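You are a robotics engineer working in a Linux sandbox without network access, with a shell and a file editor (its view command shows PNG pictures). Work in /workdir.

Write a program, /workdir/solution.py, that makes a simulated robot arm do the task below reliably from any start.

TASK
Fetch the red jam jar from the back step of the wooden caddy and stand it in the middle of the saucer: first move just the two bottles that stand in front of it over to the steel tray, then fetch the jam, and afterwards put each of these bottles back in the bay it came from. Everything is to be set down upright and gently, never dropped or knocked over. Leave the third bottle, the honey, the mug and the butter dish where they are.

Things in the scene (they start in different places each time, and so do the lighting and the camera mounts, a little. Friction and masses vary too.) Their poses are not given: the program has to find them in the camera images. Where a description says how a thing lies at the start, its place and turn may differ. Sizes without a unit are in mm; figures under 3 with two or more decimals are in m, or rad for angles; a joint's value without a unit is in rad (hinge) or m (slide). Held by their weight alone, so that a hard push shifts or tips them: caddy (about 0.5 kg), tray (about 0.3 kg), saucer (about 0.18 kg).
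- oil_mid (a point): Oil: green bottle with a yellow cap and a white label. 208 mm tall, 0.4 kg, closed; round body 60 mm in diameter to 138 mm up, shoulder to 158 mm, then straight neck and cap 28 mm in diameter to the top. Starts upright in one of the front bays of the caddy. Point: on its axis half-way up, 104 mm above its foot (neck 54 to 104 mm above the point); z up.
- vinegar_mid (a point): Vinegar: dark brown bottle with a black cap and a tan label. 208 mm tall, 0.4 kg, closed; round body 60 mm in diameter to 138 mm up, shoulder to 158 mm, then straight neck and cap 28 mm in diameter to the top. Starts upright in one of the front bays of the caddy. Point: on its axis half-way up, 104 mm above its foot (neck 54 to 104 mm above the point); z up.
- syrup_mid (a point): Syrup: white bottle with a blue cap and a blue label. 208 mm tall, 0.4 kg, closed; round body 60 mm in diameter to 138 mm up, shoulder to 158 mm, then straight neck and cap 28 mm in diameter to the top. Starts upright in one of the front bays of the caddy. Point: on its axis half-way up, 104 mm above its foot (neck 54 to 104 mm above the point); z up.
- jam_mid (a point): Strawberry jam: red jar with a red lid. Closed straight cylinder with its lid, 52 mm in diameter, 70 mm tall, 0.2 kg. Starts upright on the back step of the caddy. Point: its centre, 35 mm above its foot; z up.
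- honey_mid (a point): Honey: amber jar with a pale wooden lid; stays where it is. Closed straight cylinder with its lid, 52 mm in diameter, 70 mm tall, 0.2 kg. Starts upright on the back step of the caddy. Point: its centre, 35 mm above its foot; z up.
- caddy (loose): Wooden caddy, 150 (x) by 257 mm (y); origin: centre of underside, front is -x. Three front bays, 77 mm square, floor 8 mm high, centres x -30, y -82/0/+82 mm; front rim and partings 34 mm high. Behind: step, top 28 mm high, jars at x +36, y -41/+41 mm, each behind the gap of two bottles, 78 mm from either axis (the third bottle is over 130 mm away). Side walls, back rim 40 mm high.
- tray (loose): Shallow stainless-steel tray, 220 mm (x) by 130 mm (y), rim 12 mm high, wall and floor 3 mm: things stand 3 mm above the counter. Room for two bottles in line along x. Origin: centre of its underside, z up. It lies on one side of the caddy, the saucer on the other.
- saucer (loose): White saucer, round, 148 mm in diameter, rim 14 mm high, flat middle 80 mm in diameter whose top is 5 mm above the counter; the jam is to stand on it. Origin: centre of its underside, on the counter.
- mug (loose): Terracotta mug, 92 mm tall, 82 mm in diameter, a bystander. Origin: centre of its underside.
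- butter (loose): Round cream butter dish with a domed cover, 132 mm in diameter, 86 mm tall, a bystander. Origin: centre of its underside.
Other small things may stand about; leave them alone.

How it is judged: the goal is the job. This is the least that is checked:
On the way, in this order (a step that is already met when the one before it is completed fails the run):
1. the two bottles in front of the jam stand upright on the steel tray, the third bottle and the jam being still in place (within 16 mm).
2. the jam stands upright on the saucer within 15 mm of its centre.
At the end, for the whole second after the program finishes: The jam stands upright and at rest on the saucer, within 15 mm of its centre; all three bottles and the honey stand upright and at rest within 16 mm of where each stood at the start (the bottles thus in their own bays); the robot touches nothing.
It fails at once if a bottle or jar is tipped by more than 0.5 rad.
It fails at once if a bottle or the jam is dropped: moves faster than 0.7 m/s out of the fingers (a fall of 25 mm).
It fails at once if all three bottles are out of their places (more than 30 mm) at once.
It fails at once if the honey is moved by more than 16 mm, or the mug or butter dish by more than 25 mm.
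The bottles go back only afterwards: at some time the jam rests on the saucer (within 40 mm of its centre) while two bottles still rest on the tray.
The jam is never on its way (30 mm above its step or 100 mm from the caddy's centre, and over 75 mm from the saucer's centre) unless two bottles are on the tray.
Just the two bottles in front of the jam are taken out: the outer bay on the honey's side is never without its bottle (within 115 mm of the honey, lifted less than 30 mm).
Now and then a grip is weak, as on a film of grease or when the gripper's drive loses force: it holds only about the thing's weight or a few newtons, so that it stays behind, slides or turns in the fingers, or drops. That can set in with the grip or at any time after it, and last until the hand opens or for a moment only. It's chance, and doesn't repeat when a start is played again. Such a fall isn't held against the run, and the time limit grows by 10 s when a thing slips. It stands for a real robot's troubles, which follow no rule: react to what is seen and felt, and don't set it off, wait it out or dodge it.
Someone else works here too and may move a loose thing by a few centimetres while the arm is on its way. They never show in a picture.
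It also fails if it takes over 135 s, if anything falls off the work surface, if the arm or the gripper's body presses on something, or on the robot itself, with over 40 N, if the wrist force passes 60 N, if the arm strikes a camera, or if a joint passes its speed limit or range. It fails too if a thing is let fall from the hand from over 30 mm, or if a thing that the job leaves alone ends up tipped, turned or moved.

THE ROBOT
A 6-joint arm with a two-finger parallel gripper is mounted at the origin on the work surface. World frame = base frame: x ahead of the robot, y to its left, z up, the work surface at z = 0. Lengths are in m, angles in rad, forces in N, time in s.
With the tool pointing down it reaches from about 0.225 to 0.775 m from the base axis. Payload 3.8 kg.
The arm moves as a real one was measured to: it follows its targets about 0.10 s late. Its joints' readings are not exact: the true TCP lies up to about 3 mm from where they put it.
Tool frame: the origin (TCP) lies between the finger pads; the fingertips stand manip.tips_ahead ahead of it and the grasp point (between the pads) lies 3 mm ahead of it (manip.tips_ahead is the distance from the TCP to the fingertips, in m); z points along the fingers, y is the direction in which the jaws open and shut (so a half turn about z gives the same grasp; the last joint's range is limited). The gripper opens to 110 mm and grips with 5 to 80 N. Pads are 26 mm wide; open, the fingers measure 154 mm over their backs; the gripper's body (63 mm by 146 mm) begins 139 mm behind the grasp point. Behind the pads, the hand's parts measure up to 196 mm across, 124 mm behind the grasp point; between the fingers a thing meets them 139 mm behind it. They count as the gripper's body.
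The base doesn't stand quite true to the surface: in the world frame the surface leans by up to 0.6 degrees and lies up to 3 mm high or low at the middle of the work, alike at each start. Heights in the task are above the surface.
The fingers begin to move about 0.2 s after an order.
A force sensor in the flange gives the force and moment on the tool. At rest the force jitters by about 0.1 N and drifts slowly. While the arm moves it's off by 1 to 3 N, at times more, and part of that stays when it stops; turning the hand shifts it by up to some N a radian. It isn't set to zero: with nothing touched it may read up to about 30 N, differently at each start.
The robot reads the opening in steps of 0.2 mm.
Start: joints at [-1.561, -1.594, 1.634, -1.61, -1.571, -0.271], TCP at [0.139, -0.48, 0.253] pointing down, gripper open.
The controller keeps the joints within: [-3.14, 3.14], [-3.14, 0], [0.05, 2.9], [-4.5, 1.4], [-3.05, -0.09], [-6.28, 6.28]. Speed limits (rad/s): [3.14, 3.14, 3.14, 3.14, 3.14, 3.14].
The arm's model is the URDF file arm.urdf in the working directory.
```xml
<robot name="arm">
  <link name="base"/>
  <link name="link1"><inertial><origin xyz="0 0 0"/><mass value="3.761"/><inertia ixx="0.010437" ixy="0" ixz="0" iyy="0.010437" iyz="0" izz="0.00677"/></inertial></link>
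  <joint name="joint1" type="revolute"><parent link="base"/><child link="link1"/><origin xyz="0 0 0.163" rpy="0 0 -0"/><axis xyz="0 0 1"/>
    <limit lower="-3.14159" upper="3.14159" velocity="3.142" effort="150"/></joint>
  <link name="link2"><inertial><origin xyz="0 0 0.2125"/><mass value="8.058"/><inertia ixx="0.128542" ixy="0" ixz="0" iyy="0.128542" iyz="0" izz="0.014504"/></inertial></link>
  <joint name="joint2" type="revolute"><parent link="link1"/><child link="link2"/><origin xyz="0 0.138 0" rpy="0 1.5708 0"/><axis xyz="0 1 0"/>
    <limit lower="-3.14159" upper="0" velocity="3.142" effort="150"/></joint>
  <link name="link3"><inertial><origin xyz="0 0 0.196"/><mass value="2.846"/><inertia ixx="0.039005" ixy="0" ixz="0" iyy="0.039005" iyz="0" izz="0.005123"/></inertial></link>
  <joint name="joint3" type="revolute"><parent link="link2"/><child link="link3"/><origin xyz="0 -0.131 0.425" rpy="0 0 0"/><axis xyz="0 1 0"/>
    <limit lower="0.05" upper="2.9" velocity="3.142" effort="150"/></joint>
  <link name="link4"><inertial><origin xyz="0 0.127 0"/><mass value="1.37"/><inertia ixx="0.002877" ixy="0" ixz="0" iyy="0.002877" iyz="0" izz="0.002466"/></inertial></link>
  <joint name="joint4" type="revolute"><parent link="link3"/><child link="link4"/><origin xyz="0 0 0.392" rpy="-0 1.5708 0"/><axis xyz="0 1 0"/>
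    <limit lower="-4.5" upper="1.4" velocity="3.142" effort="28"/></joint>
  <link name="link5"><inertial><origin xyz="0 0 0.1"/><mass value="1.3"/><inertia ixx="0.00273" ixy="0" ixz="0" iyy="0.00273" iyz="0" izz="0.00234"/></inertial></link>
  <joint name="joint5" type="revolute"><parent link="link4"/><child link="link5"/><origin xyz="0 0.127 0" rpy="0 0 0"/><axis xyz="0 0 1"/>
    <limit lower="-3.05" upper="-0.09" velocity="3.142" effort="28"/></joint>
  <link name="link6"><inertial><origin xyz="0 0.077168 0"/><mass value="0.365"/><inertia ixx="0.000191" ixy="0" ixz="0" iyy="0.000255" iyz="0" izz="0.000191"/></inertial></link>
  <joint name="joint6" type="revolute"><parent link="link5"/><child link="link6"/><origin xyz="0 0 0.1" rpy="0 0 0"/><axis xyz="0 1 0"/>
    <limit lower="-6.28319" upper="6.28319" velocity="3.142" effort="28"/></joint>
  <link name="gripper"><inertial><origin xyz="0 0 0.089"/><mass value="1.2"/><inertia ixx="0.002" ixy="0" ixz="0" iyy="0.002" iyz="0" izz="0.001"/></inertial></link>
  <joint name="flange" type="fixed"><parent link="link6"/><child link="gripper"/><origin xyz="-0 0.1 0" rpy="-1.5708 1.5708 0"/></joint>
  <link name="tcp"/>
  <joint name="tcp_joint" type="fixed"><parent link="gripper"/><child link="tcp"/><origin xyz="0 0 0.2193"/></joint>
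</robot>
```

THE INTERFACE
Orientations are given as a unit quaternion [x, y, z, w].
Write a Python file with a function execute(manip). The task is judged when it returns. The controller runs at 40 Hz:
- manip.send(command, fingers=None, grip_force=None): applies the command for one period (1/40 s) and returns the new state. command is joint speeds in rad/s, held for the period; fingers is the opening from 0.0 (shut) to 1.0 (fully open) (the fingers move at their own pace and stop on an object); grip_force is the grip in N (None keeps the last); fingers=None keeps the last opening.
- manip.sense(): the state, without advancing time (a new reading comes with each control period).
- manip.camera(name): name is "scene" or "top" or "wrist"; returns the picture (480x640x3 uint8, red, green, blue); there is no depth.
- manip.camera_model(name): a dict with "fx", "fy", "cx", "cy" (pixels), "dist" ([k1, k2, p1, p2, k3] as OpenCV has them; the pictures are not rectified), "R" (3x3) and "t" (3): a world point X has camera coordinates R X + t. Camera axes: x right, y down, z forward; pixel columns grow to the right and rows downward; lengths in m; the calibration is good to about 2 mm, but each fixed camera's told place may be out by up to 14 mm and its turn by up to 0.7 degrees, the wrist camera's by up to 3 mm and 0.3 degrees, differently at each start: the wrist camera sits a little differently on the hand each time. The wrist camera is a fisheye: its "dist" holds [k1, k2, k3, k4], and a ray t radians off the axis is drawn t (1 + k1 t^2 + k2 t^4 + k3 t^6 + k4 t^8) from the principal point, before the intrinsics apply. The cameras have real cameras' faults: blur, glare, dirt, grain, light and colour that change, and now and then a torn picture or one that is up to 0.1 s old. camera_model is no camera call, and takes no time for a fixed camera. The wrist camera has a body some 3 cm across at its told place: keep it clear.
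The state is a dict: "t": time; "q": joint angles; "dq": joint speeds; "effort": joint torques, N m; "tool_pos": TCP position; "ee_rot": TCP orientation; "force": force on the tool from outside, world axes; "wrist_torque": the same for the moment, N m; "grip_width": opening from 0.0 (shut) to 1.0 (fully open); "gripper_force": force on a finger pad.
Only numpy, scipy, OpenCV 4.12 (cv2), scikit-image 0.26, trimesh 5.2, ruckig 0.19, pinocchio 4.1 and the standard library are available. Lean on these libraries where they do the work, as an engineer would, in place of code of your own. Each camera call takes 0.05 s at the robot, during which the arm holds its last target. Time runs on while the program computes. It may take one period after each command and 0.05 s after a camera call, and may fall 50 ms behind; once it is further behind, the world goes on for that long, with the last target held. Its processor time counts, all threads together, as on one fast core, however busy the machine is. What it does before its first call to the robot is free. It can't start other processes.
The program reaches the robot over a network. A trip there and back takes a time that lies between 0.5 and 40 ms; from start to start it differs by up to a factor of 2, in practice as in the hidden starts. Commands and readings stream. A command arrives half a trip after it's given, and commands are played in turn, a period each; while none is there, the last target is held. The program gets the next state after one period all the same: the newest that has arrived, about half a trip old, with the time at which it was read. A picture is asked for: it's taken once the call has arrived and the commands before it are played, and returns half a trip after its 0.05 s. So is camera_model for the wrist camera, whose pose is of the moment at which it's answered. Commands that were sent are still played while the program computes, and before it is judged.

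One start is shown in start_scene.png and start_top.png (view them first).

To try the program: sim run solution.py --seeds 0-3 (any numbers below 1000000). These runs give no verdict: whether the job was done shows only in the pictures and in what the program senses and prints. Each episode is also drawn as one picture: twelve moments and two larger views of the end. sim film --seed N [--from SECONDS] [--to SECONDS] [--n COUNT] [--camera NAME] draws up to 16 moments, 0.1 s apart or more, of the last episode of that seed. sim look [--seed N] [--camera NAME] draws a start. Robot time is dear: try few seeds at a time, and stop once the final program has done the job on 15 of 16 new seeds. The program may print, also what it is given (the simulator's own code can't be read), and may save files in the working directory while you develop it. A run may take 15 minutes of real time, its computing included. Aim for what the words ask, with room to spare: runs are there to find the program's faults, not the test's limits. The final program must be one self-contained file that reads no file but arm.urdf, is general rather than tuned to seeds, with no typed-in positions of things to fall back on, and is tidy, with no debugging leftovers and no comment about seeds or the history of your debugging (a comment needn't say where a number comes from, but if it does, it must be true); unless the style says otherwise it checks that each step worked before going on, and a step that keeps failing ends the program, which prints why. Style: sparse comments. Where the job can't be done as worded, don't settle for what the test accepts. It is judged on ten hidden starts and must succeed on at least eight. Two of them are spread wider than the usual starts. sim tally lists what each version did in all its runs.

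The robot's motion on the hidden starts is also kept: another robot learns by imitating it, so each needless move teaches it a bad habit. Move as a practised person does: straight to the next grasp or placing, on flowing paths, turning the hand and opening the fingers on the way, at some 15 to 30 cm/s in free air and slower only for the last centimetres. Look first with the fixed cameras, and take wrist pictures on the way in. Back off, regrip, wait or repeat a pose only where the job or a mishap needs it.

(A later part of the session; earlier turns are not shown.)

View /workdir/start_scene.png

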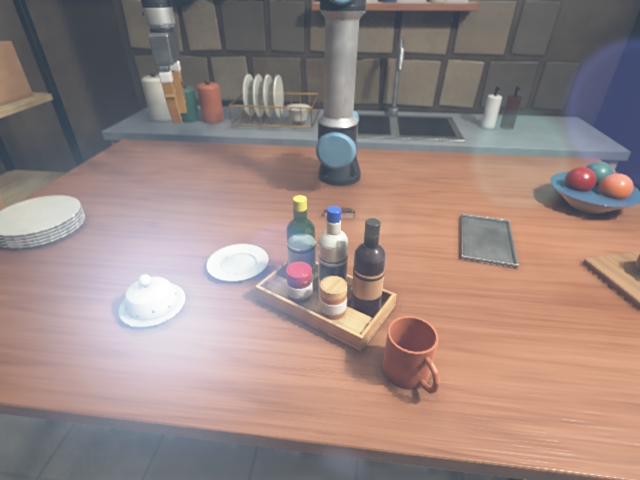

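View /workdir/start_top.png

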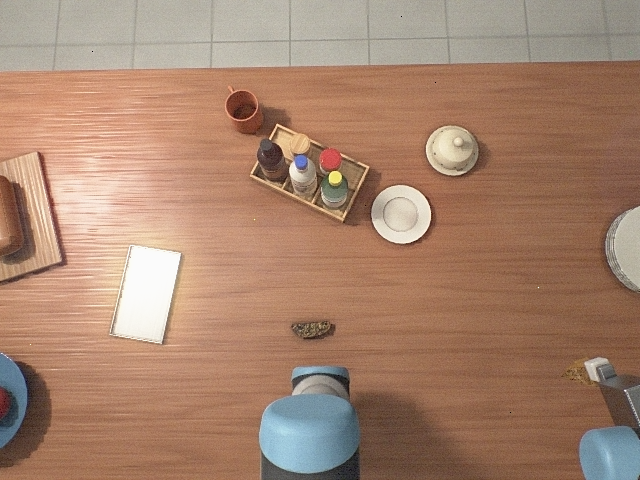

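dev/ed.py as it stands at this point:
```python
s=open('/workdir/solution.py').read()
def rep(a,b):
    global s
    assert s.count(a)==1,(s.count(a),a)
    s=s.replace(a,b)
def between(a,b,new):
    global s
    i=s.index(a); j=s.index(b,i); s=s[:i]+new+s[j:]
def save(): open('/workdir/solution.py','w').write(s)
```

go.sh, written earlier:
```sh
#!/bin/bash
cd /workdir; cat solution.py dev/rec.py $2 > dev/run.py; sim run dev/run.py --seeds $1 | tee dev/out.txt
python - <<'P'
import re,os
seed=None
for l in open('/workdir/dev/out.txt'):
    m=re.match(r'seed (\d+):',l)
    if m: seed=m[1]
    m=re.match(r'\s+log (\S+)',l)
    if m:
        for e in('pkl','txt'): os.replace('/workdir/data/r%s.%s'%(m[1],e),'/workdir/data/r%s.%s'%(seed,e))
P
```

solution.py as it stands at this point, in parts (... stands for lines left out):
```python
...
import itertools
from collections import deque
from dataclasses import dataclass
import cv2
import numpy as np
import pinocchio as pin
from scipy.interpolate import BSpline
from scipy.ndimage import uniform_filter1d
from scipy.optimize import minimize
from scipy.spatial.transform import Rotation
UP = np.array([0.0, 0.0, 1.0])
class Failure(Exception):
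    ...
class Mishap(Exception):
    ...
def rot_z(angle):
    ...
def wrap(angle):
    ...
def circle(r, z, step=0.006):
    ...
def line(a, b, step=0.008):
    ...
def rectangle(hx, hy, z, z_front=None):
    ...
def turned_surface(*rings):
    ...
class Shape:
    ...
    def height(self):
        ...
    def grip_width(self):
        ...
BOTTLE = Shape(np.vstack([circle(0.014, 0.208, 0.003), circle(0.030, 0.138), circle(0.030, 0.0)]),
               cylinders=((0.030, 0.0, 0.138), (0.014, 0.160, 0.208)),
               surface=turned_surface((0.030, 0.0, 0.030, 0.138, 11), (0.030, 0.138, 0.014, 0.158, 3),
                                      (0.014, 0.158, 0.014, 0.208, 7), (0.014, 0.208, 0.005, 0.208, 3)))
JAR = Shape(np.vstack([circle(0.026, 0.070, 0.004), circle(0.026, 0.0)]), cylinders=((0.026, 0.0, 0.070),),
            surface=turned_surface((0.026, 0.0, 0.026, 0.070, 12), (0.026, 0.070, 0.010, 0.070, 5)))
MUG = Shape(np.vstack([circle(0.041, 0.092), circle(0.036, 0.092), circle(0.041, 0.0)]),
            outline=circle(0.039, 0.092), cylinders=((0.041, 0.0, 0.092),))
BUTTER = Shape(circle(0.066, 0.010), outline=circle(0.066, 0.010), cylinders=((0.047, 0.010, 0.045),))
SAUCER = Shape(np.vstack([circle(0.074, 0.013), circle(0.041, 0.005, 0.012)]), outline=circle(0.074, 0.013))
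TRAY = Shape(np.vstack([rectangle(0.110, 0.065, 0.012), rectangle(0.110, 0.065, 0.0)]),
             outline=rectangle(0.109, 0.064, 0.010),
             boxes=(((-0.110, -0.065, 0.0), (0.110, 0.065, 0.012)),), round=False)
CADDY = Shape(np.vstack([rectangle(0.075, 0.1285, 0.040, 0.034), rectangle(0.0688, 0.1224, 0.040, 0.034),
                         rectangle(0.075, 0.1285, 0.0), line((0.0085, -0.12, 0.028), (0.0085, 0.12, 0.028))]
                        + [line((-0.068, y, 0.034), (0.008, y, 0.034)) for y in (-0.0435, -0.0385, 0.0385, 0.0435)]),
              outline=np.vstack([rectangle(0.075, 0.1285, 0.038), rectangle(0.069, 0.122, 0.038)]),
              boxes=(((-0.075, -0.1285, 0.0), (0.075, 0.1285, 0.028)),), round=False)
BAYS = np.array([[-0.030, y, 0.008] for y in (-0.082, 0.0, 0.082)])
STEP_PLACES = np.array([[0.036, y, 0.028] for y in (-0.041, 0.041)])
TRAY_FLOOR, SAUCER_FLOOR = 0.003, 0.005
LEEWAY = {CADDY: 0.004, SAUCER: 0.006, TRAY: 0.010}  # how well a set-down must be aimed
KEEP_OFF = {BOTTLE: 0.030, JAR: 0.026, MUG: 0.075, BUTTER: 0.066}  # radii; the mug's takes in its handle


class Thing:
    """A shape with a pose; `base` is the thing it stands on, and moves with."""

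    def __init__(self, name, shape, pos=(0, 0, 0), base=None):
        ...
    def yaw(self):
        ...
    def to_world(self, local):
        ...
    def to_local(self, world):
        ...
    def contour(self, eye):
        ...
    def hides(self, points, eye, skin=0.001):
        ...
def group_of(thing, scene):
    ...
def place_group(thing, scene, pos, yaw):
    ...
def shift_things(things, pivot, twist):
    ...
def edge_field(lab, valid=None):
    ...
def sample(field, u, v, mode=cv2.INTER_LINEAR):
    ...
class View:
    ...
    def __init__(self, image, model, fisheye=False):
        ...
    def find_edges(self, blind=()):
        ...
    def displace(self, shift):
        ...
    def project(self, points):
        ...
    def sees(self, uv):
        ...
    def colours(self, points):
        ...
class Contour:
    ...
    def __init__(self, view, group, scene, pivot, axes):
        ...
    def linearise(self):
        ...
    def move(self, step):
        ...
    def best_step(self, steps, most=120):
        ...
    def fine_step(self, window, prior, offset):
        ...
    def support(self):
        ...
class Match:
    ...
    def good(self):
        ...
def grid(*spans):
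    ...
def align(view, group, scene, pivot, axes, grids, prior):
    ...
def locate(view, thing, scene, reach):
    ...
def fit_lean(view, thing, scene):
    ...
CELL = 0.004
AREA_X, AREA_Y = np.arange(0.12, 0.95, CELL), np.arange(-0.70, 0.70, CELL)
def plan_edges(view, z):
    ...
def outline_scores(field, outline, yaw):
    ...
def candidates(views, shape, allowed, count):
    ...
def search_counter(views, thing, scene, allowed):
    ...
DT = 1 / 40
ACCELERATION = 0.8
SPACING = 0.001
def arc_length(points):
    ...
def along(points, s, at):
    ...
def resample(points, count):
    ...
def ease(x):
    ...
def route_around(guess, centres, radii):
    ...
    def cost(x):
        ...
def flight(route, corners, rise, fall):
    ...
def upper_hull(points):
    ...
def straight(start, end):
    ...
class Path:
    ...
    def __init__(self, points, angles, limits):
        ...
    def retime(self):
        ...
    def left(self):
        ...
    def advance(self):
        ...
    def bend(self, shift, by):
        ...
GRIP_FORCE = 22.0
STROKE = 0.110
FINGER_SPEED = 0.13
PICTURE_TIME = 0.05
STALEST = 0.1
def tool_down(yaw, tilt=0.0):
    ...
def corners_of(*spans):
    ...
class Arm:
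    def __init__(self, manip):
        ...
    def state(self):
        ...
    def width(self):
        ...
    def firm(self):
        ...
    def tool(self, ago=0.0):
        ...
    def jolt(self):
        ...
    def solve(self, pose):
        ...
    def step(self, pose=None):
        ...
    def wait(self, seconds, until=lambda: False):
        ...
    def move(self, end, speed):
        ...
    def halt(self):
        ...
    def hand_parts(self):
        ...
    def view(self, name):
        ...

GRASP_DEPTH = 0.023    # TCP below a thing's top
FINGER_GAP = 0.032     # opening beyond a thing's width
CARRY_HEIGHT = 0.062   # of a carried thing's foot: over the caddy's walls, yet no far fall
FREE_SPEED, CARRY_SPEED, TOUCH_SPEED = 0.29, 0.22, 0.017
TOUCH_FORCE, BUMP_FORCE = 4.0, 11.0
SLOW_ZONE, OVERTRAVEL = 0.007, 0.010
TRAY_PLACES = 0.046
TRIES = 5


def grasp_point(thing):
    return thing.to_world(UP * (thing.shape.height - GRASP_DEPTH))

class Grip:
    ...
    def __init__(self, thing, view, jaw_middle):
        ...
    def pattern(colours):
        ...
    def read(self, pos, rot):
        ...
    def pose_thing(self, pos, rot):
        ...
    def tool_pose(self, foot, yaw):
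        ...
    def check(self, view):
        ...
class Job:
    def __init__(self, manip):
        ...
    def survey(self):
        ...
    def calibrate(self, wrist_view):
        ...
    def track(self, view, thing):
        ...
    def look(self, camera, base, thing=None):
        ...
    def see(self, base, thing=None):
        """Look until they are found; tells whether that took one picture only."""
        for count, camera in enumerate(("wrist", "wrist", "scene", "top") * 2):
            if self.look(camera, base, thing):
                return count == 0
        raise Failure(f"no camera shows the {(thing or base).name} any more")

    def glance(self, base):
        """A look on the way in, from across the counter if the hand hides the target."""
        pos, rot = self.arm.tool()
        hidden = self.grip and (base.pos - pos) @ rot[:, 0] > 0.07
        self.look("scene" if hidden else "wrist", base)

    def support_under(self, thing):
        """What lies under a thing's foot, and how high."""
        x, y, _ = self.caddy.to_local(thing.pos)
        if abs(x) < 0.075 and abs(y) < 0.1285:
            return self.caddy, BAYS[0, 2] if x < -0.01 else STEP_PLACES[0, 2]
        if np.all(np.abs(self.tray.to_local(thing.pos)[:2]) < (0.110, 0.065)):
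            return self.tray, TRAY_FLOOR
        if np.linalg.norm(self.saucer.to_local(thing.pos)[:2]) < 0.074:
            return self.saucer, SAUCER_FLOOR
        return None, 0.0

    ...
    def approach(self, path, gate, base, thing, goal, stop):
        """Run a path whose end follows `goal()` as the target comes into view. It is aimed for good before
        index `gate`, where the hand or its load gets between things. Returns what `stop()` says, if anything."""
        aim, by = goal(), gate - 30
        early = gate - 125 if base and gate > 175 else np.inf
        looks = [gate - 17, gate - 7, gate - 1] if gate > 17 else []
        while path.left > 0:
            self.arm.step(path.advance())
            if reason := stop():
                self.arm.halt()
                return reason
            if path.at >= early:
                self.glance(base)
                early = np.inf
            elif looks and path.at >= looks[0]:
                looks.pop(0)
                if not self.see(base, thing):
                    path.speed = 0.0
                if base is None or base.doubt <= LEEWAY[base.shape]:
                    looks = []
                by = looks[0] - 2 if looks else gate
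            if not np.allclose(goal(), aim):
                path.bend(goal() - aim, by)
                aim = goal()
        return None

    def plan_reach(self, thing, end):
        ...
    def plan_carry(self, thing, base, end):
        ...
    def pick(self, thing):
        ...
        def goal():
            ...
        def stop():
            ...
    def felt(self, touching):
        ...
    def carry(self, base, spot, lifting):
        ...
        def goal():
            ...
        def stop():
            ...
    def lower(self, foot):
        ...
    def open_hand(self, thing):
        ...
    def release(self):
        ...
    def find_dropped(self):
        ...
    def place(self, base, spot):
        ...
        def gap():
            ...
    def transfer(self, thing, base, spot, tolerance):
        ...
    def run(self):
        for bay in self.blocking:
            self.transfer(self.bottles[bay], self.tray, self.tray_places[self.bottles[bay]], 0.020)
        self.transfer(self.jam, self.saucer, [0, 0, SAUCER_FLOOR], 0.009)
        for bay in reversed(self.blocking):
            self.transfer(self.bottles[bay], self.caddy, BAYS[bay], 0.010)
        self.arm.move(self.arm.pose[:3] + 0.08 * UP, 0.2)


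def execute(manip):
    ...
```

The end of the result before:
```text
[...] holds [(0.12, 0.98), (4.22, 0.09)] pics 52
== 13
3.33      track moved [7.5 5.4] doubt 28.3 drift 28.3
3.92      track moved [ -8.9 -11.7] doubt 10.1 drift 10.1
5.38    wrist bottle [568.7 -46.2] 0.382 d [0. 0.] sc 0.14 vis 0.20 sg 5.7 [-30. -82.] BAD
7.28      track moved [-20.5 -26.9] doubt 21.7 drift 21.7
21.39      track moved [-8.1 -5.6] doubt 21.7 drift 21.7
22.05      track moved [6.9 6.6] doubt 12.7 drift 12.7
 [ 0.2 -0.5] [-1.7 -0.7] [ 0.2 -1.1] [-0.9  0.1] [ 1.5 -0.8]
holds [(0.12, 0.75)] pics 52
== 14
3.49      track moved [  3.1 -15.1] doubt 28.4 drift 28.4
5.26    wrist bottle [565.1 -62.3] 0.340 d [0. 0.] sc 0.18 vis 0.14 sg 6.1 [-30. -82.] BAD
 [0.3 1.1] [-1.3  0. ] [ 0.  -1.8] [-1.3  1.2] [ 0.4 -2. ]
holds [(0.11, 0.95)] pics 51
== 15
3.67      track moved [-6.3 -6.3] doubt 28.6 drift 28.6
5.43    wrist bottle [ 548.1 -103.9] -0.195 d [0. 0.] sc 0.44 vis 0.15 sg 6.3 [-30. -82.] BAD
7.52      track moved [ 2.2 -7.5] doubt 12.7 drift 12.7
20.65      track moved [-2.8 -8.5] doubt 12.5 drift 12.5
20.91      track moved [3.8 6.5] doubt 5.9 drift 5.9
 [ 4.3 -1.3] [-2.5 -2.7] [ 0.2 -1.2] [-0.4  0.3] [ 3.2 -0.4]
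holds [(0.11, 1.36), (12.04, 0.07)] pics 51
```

```bash
cd /workdir; awk '$1>7 && $1<11.5' data/r8.txt; echo; awk '$1>12.5 && $1<15.5' data/r12.txt; ls -t pics | head -8;  sim film --seed 8 --from 7.9 --to 10.9 --n 12 --camera scene
```

```text
7.58    wrist tray [ 514.5 -353.5] -0.147 d [-0.9 -1.8] sc 0.82 vis 1.00 sg 1.0  
7.58      track moved [-0.9 -1.8] doubt 21.6 drift 21.6
8.20    wrist tray [ 516.8 -351.5] -0.145 d [2.3 2. ] sc 0.92 vis 0.96 sg 1.1  
8.20      track moved [2.3 2. ] doubt 13.5 drift 13.5
8.38    wrist tray [ 517.2 -351. ] -0.148 d [0.3 0.5] sc 0.92 vis 0.92 sg 1.1  
8.38      track moved [0.3 0.5] doubt 1.8 drift 1.8
8.96 carry touch tray [0.  0.1 1.7]
9.01    wrist tray [ 526.5 -337.8] -0.148 d [ 9.3 13.1] sc 0.90 vis 0.85 sg 1.1  
9.01      track moved [ 9.3 13.1] doubt 0.3 drift 0.3
9.61    wrist tray [ 526.1 -337.9] -0.147 d [-0.4 -0.1] sc 0.91 vis 0.93 sg 1.1  
9.61      track moved [0. 0.] doubt 0.3 drift 6.6
10.28 carry touch tray [-0.1  0.1  1.6]
10.34    wrist tray [ 526.  -337.8] -0.147 d [-0.5  0.1] sc 0.92 vis 0.89 sg 1.0  
10.34      track moved [-0.5  0.1] doubt 0.2 drift 0.2
10.72    wrist tray [ 525.8 -337.6] -0.148 d [-0.2  0.1] sc 0.85 vis 0.89 sg 0.6  
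10.72      track moved [-0.2  0.1] doubt 0.1 drift 0.1
10.72    wrist bottle [ 480.6 -330.4] -0.001 d [-0.1  0.3] sc 0.75 vis 0.94 sg 1.2 [-45.8   0.5] 
10.72 transfer bottle tray ERR [0.2 0.5]

13.37    scene tray [430.8 255.6] -0.202 d [24.9 -6.7] sc 0.59 vis 1.00 sg 4.7  
13.37      track moved [24.9 -6.7] doubt inf drift 21.7
13.93    wrist tray [407.6 264.8] -0.194 d [-23.2   9.2] sc 0.80 vis 0.69 sg 0.8  
13.93      track moved [-23.2   9.2] doubt 11.7 drift 11.7
14.36    wrist tray [407.5 264.3] -0.194 d [-0.1 -0.5] sc 0.80 vis 0.72 sg 0.7  
14.36      track moved [-0.1 -0.5] doubt 7.5 drift 7.5
15.13 carry touch tray [ 0.1 -0.  -1.6]
15.19    wrist tray [406.7 264.4] -0.192 d [-0.8  0.1] sc 0.82 vis 0.65 sg 0.9  
15.19      track moved [-0.8  0.1] doubt 0.3 drift 0.3
film_42_15.png
film_42_14.png
film_42_13.png
film_42_12.png
film_42_11.png
film_42_10.png
film_42_9.png
film_42_8.png
picture: /workdir/pics/part_0_8.png
```

View /workdir/pics/film_42_11.png

View /workdir/pics/film_42_12.png

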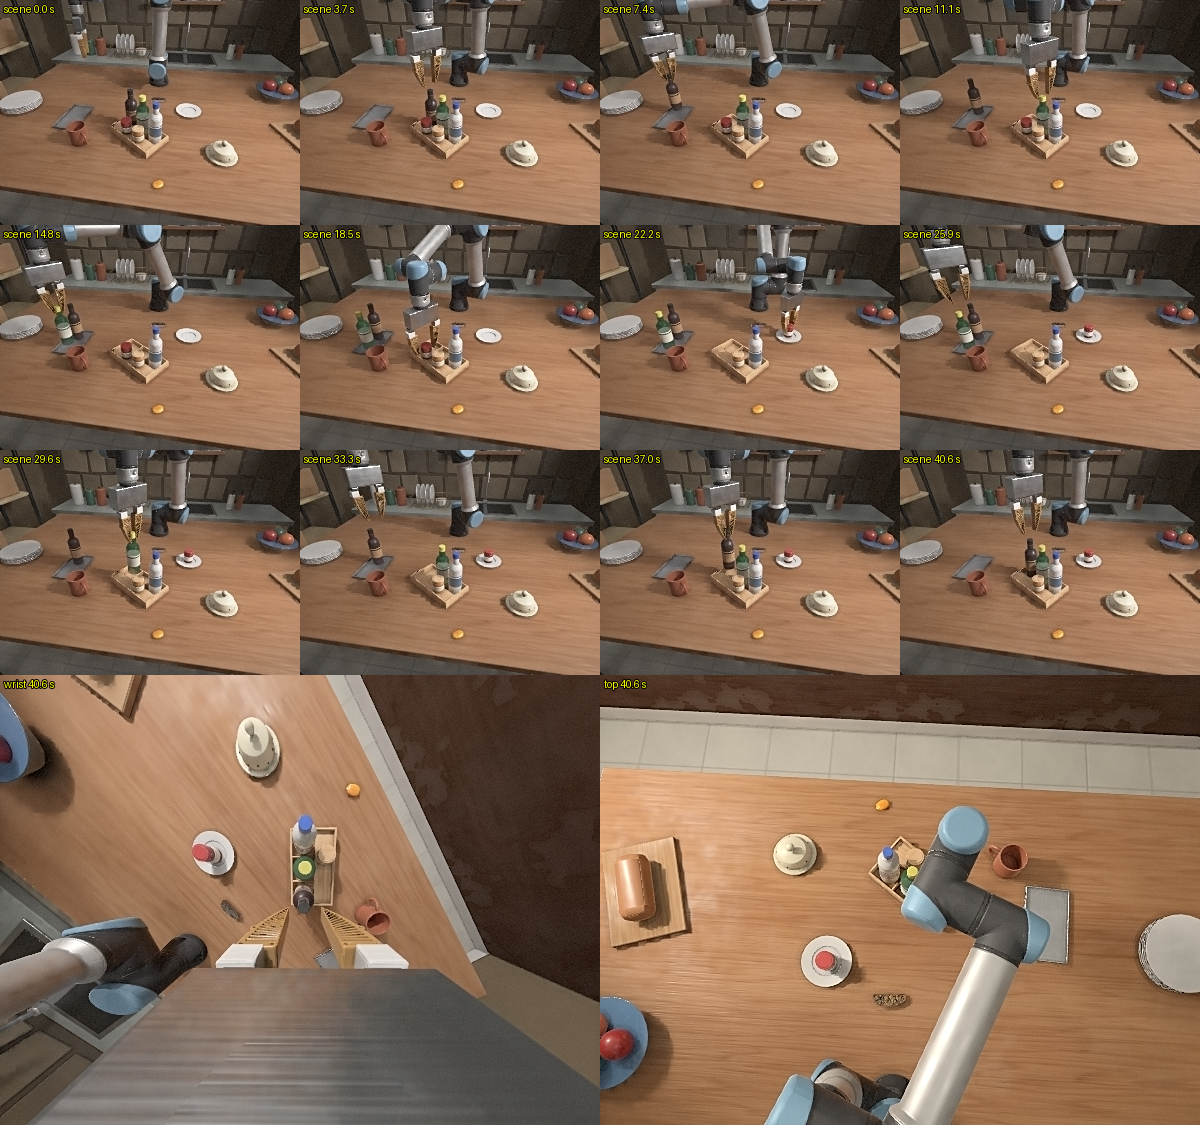

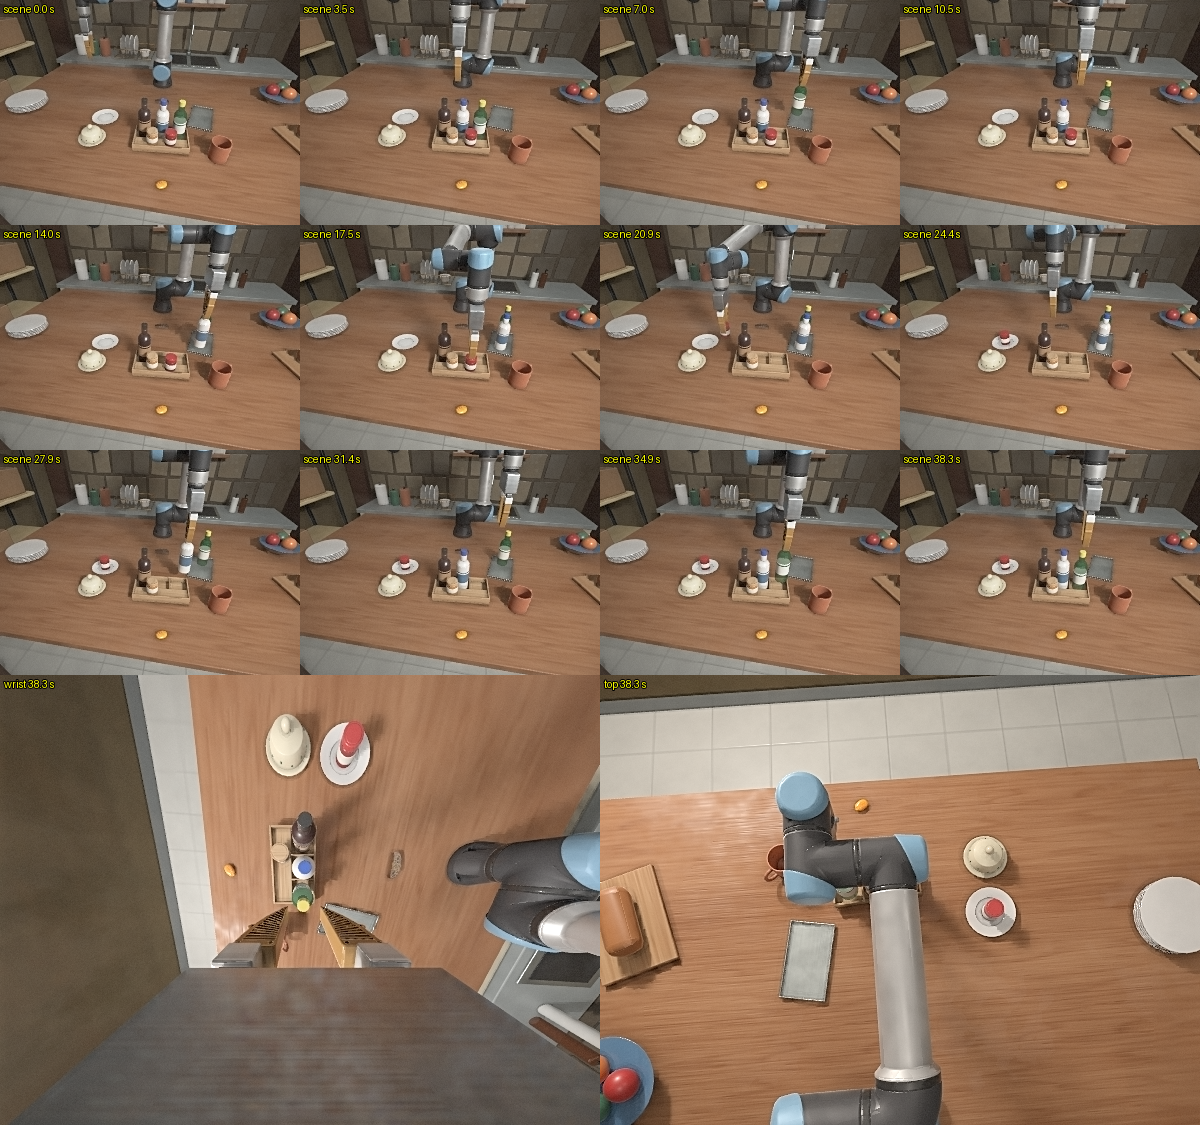

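```bash
cd /workdir/dev; python - <<'E'
from ed import *
between("    def glance(self","    def support_under",'''    def behind_fingers(self, base):
        pos, rot = self.arm.tool()
        return self.grip is not None and (base.pos - pos) @ rot[:, 0] > 0.075

''')
rep('''            if path.at >= early:
                self.glance(base)
''','''            if early <= path.at < gate - 35 and not self.behind_fingers(base):
                self.look("wrist", base)
''')
rep("aim, by = goal(), gate - 30","aim, by = goal(), gate - 20")
rep('("wrist", "wrist", "scene", "top")','("wrist", "wrist", "top", "scene")')
rep("TRAY_PLACES = 0.046","TRAY_PLACES = 0.050")
rep("LEEWAY = {CADDY: 0.004, SAUCER: 0.006, TRAY: 0.010}  # how well a set-down must be aimed","LEEWAY = {CADDY: 0.004, SAUCER: 0.007, TRAY: 0.018}  # how well a set-down must be aimed")
rep("base.doubt <= LEEWAY[base.shape]","base.doubt <= min(LEEWAY[base.shape], 0.010)")
rep("self.tray_places[self.bottles[bay]], 0.020)","self.tray_places[self.bottles[bay]], 0.024)")
rep("SAUCER_FLOOR], 0.009)","SAUCER_FLOOR], 0.011)")
save()
E
cat > inj.py <<'E'

# ---- fault injection: (carry number, trigger, ticks open)
PLAN = dict(PLAN_)
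_carry = Job.carry
ST = dict(n=0, on=None, left=0, fake=0)
def carry_(self, base, spot, lifting):
    if lifting:
        ST['n'] += 1; ST['on'] = PLAN.pop(ST['n'], None); ST['start'] = self.arm.pose[:3].copy(); ST['goal'] = base.to_world(spot); ST['w'] = self.arm.width
    return _carry(self, base, spot, lifting=lifting)
Job.carry = carry_
_s2 = Rec.send
def send2(s, c, fingers=None, grip_force=None):
    if ST['on']:
        kind, d, n = ST['on']; p = JOB[0].arm.pose[:3]
        if (kind == 'from' and np.linalg.norm(p - ST['start']) >= d) or (kind == 'to' and np.linalg.norm((p - ST['goal'])[:2]) <= d):
            ST['on'] = None; ST['left'] = n; ST['fake'] = n + 12; trace('INJECT', kind, d, n)
    if ST['left'] > 0:
        ST['left'] -= 1
        if fingers * .11 < ST['w']: fingers = (ST['w'] + .005) / .11
    st = _s2(s, c, fingers=fingers, grip_force=grip_force)
    return st
Rec.send = send2
E
sed "s/PLAN_/{1:('from',0,14),3:('from',.15,10),5:('from',.12,10),7:('from',.10,2),8:('to',.012,10)}/" inj.py > inj1.py; cd ..; dev/go.sh 12-13 dev/inj1.py | grep -v -E "log|printed"; for s in 12 13; do grep -E "INJ|SLID|BAD|carry|lower|find_dr|ERR|pick" data/r$s.txt; done
```

```text
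seed 12: ran (28.29 s, 1.15 s of it while the program computed)
  peaks (forces smoothed over 0.04 s; joint_speed as a share of its limit): {'wrist_N': 10.95, 'joint_speed': 0.28}
    Moving the bottle to the tray: it slid in the fingers.
    Moving the bottle to the tray: it slipped out of the fingers.
    Moving the bottle to the tray: it was not between the fingers.
    Moving the bottle to the tray: it was not between the fingers.
    Moving the bottle to the tray: it was not between the fingers.
    Moving the bottle to the tray: it was not between the fingers.
    Stopped: the bottle is not on the tray after 5 tries.
seed 13: ran (21.0 s, 1.04 s of it while the program computed)
  peaks (forces smoothed over 0.04 s; joint_speed as a share of its limit): {'wrist_N': 12.61, 'joint_speed': 0.42}; upsets: ['tray was moved 32 mm at 9.4 s']
    Moving the bottle to the tray: it slid in the fingers.
    Stopped: the bottle slipped out of the fingers and is not standing anywhere near.
seed 12 drawn, picture: /workdir/pics/film_44_12.png
seed 13 drawn, picture: /workdir/pics/film_44_13.png
2 run
5.66 pick bottle 25.5
5.66 INJECT from 0 14
5.99    SLID 0.014 -1.1382938162551585e-05
6.02 carry sliding tray [ 237.8 -134.    17. ]
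6.34 lower
7.62 pick bottle 25.5
10.52 carry touch tray [-0.   0.  -1.4]
10.99 transfer bottle tray ERR [-0.1  0.1]
14.08 pick bottle 25.5
15.22 INJECT from 0.15 10
15.55    SLID 0.014 -3.9710048727172206e-06
15.60 carry bump tray [ 28.9 -42.   43.2]
16.53    wrist bottle [483.  212.3] -0.000 d [0. 0.] sc 0.27 vis 1.00 sg 1.4 [ 85.  -34.6] BAD
16.53    wrist bottle [483.  212.3] -0.000 d [0. 0.] sc 0.36 vis 1.00 sg 1.3 [ 85.  -34.6] BAD
16.80    wrist bottle [483.  212.3] -0.000 d [0. 0.] sc 0.28 vis 1.00 sg 1.4 [ 85.  -34.6] BAD
17.06 find_dropped
18.33    wrist bottle [475.1 204.7] 0.026 d [0. 0.] sc 0.33 vis 0.94 sg 1.3 [ 93.6 -44.8] BAD
24.76    wrist bottle [457.8 230.1] -0.023 d [0. 0.] sc 0.34 vis 1.00 sg 1.4 [ 99.9 -26.5] BAD
26.25    wrist bottle [484.  210.6] -0.063 d [0. 0.] sc 0.35 vis 0.95 sg 1.2 [121.5 -33. ] BAD
5.54    wrist bottle [568.6 -46.2] 0.382 d [0. 0.] sc 0.34 vis 0.05 sg 7.3 [-30. -82.] BAD
5.65 pick bottle 25.5
5.65 INJECT from 0 14
5.99    SLID 0.014 2.0487280400192e-05
6.02 carry sliding tray [ 119.1 -283.5   17.6]
6.34 lower
7.62 pick bottle 25.5
10.97 carry touch tray [ 0.1 -0.1 -1.6]
11.44 transfer bottle tray ERR [ 0.5 -0.6]
14.72 pick bottle 25.5
15.82 INJECT from 0.15 10
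16.37 carry lost tray [ -79.5 -173.6   59.2]
17.30    wrist bottle [418.3 123.7] -0.000 d [0. 0.] sc 0.29 vis 1.00 sg 1.6  BAD
17.30    wrist bottle [418.3 123.7] 0.000 d [0. 0.] sc 0.12 vis 1.00 sg 2.5  BAD
17.56    wrist bottle [418.3 123.7] -0.000 d [0. 0.] sc 0.30 vis 1.00 sg 1.5  BAD
17.56    wrist bottle [418.3 123.7] -0.000 d [0. 0.] sc 0.11 vis 1.00 sg 2.4  BAD
17.82    wrist bottle [418.3 123.7] -0.000 d [0. 0.] sc 0.30 vis 1.00 sg 1.5  BAD
17.82    wrist bottle [418.3 123.7] -0.000 d [0. 0.] sc 0.09 vis 1.00 sg 2.8  BAD
18.08    wrist bottle [418.3 123.7] -0.000 d [0. 0.] sc 0.29 vis 1.00 sg 1.5  BAD
18.08    wrist bottle [418.3 123.7] 0.000 d [0. 0.] sc 0.10 vis 1.00 sg 2.8  BAD
18.34    wrist bottle [418.3 123.7] -0.000 d [0. 0.] sc 0.30 vis 1.00 sg 1.5  BAD
18.34    wrist bottle [418.3 123.7] -0.000 d [0. 0.] sc 0.11 vis 1.00 sg 2.4  BAD
18.61    wrist bottle [418.3 123.7] -0.000 d [0. 0.] sc 0.31 vis 1.00 sg 1.4  BAD
18.61    wrist bottle [418.3 123.7] -0.000 d [0. 0.] sc 0.09 vis 1.00 sg 2.8  BAD
18.87    wrist bottle [418.3 123.7] -0.000 d [0. 0.] sc 0.30 vis 1.00 sg 1.5  BAD
18.87    wrist bottle [418.3 123.7] -0.000 d [0. 0.] sc 0.09 vis 1.00 sg 2.8  BAD
19.12    wrist bottle [418.3 123.7] 0.000 d [0. 0.] sc 0.31 vis 1.00 sg 1.4  BAD
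19.12    wrist bottle [418.3 123.7] 0.000 d [0. 0.] sc 0.09 vis 1.00 sg 2.8  BAD
19.39    wrist bottle [418.3 123.7] -0.000 d [0. 0.] sc 0.31 vis 1.00 sg 1.5  BAD
19.39    wrist bottle [418.3 123.7] 0.000 d [0. 0.] sc 0.09 vis 1.00 sg 2.8  BAD
19.65    wrist bottle [418.3 123.7] -0.000 d [0. 0.] sc 0.32 vis 1.00 sg 1.4  BAD
19.65    wrist bottle [418.3 123.7] 0.000 d [0. 0.] sc 0.09 vis 1.00 sg 2.8  BAD
```

```bash
cd /workdir; python dev/show.py 12 15.55 16.53 17.06 18.33 19.0 20.5; cp dev/z.png dev/z2.png; sim film --seed 13 --from 15.9 --to 17.4 --n 16 --camera scene; sim film --seed 12 --from 15.3 --to 19 --n 16 --camera scene; ls -t pics | head -2
```

View /workdir/dev/z2.png

```text
picture: /workdir/pics/part_1_13.png
picture: /workdir/pics/part_2_12.png
part_2_12.png
part_1_13.png
```

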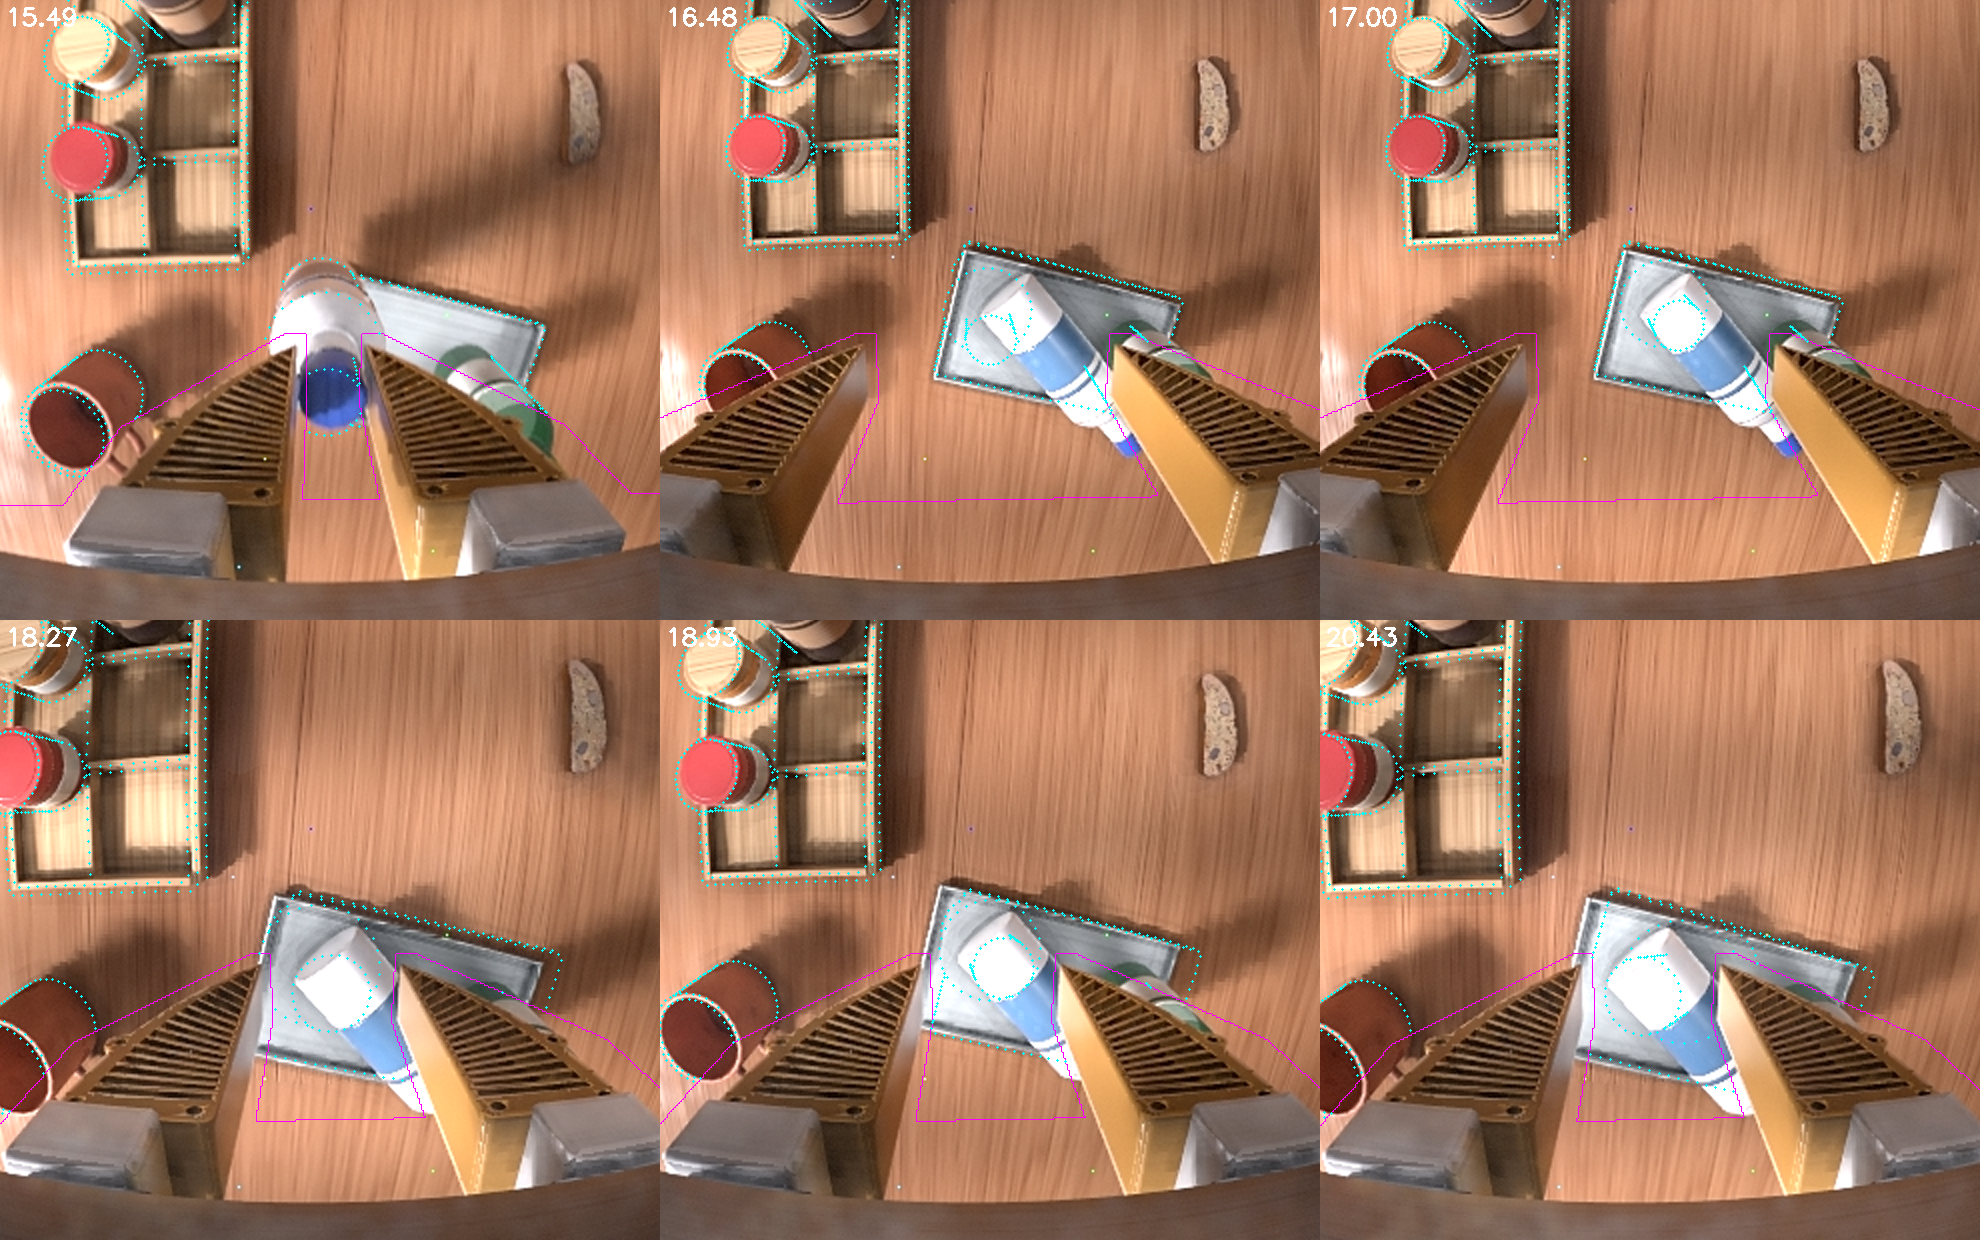

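View /workdir/pics/part_1_13.png

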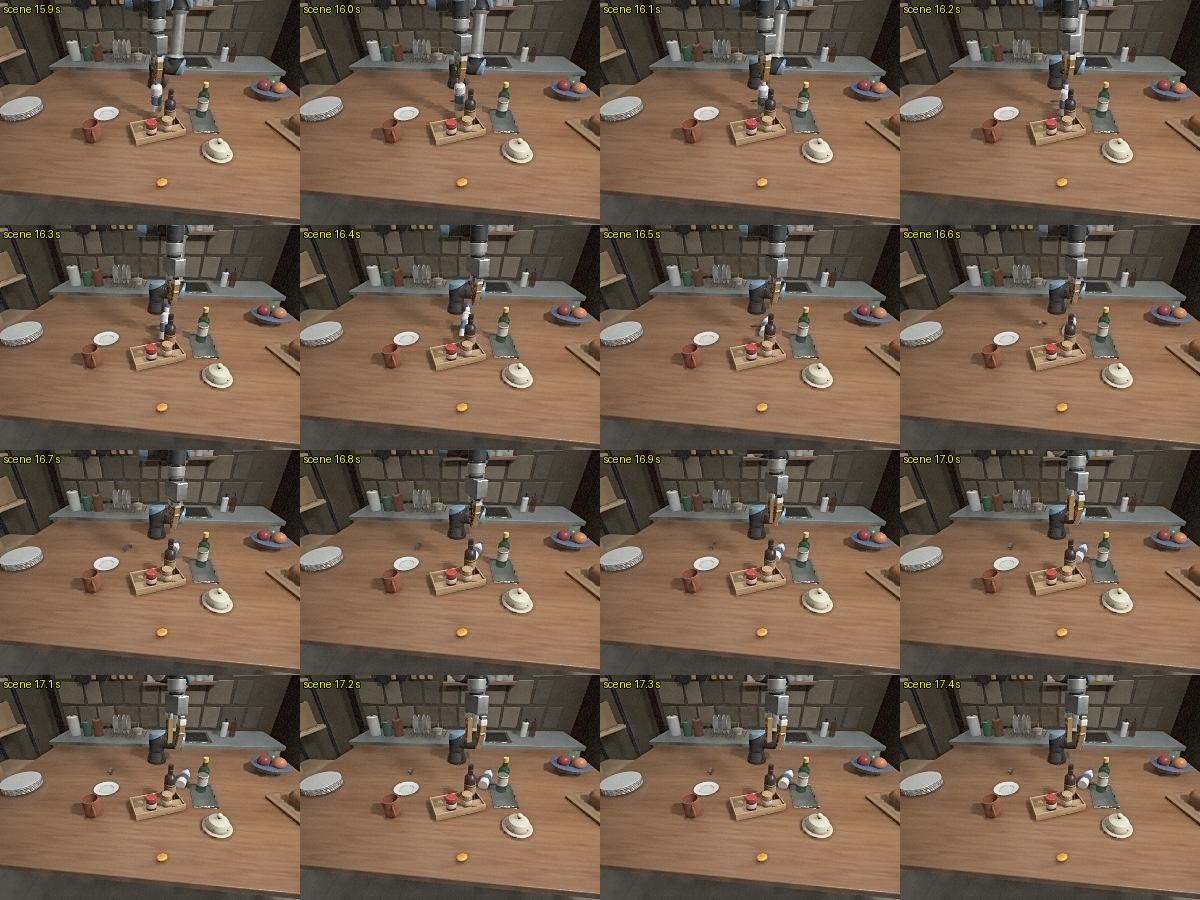

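```bash
cd /workdir; python - <<'E'
import pickle,numpy as np
for n in (4,5,6,7,8,9,10,11,14,15):
  S=pickle.load(open('/workdir/data/r%d.pkl'%n,'rb'))['states']
  F=np.array([s['force'][2] for s in S]); P=np.array([s['tool_pos'] for s in S]); t=np.array([s['t'] for s in S]); g=np.array([s['gripper_force'] for s in S])
  out=[];gm=[]
  for i in range(14,len(S)):
    if g[i-14:i+1].min()>15 and np.linalg.norm(P[i,:2]-P[i-1,:2])/max(t[i]-t[i-1],1e-3)>.12:
      out.append(F[i-2:i+1].mean()-np.median(F[i-13:i+1])); gm.append(g[i])
  print(n,np.sort(out)[-4:].round(1),min(gm))
E
```

```text
4 [0.9 0.9 1.  1. ] 21.995629636512604
5 [1.2 1.3 1.3 1.4] 21.994564808416612
6 [1.  1.  1.  1.1] 21.996273904514965
7 [1.  1.  1.1 1.2] 21.994935080037976
8 [1.6 1.6 1.7 1.8] 21.99562637975987
9 [1.  1.1 1.3 1.5] 21.999245515762595
10 [1.  1.1 1.3 1.5] 21.995947270697798
11 [1.  1.  1.1 1.2] 21.995849167506094
14 [0.9 0.9 1.  1. ] 21.999605553803576
15 [1.  1.  1.1 1.1] 21.993739335302962
```

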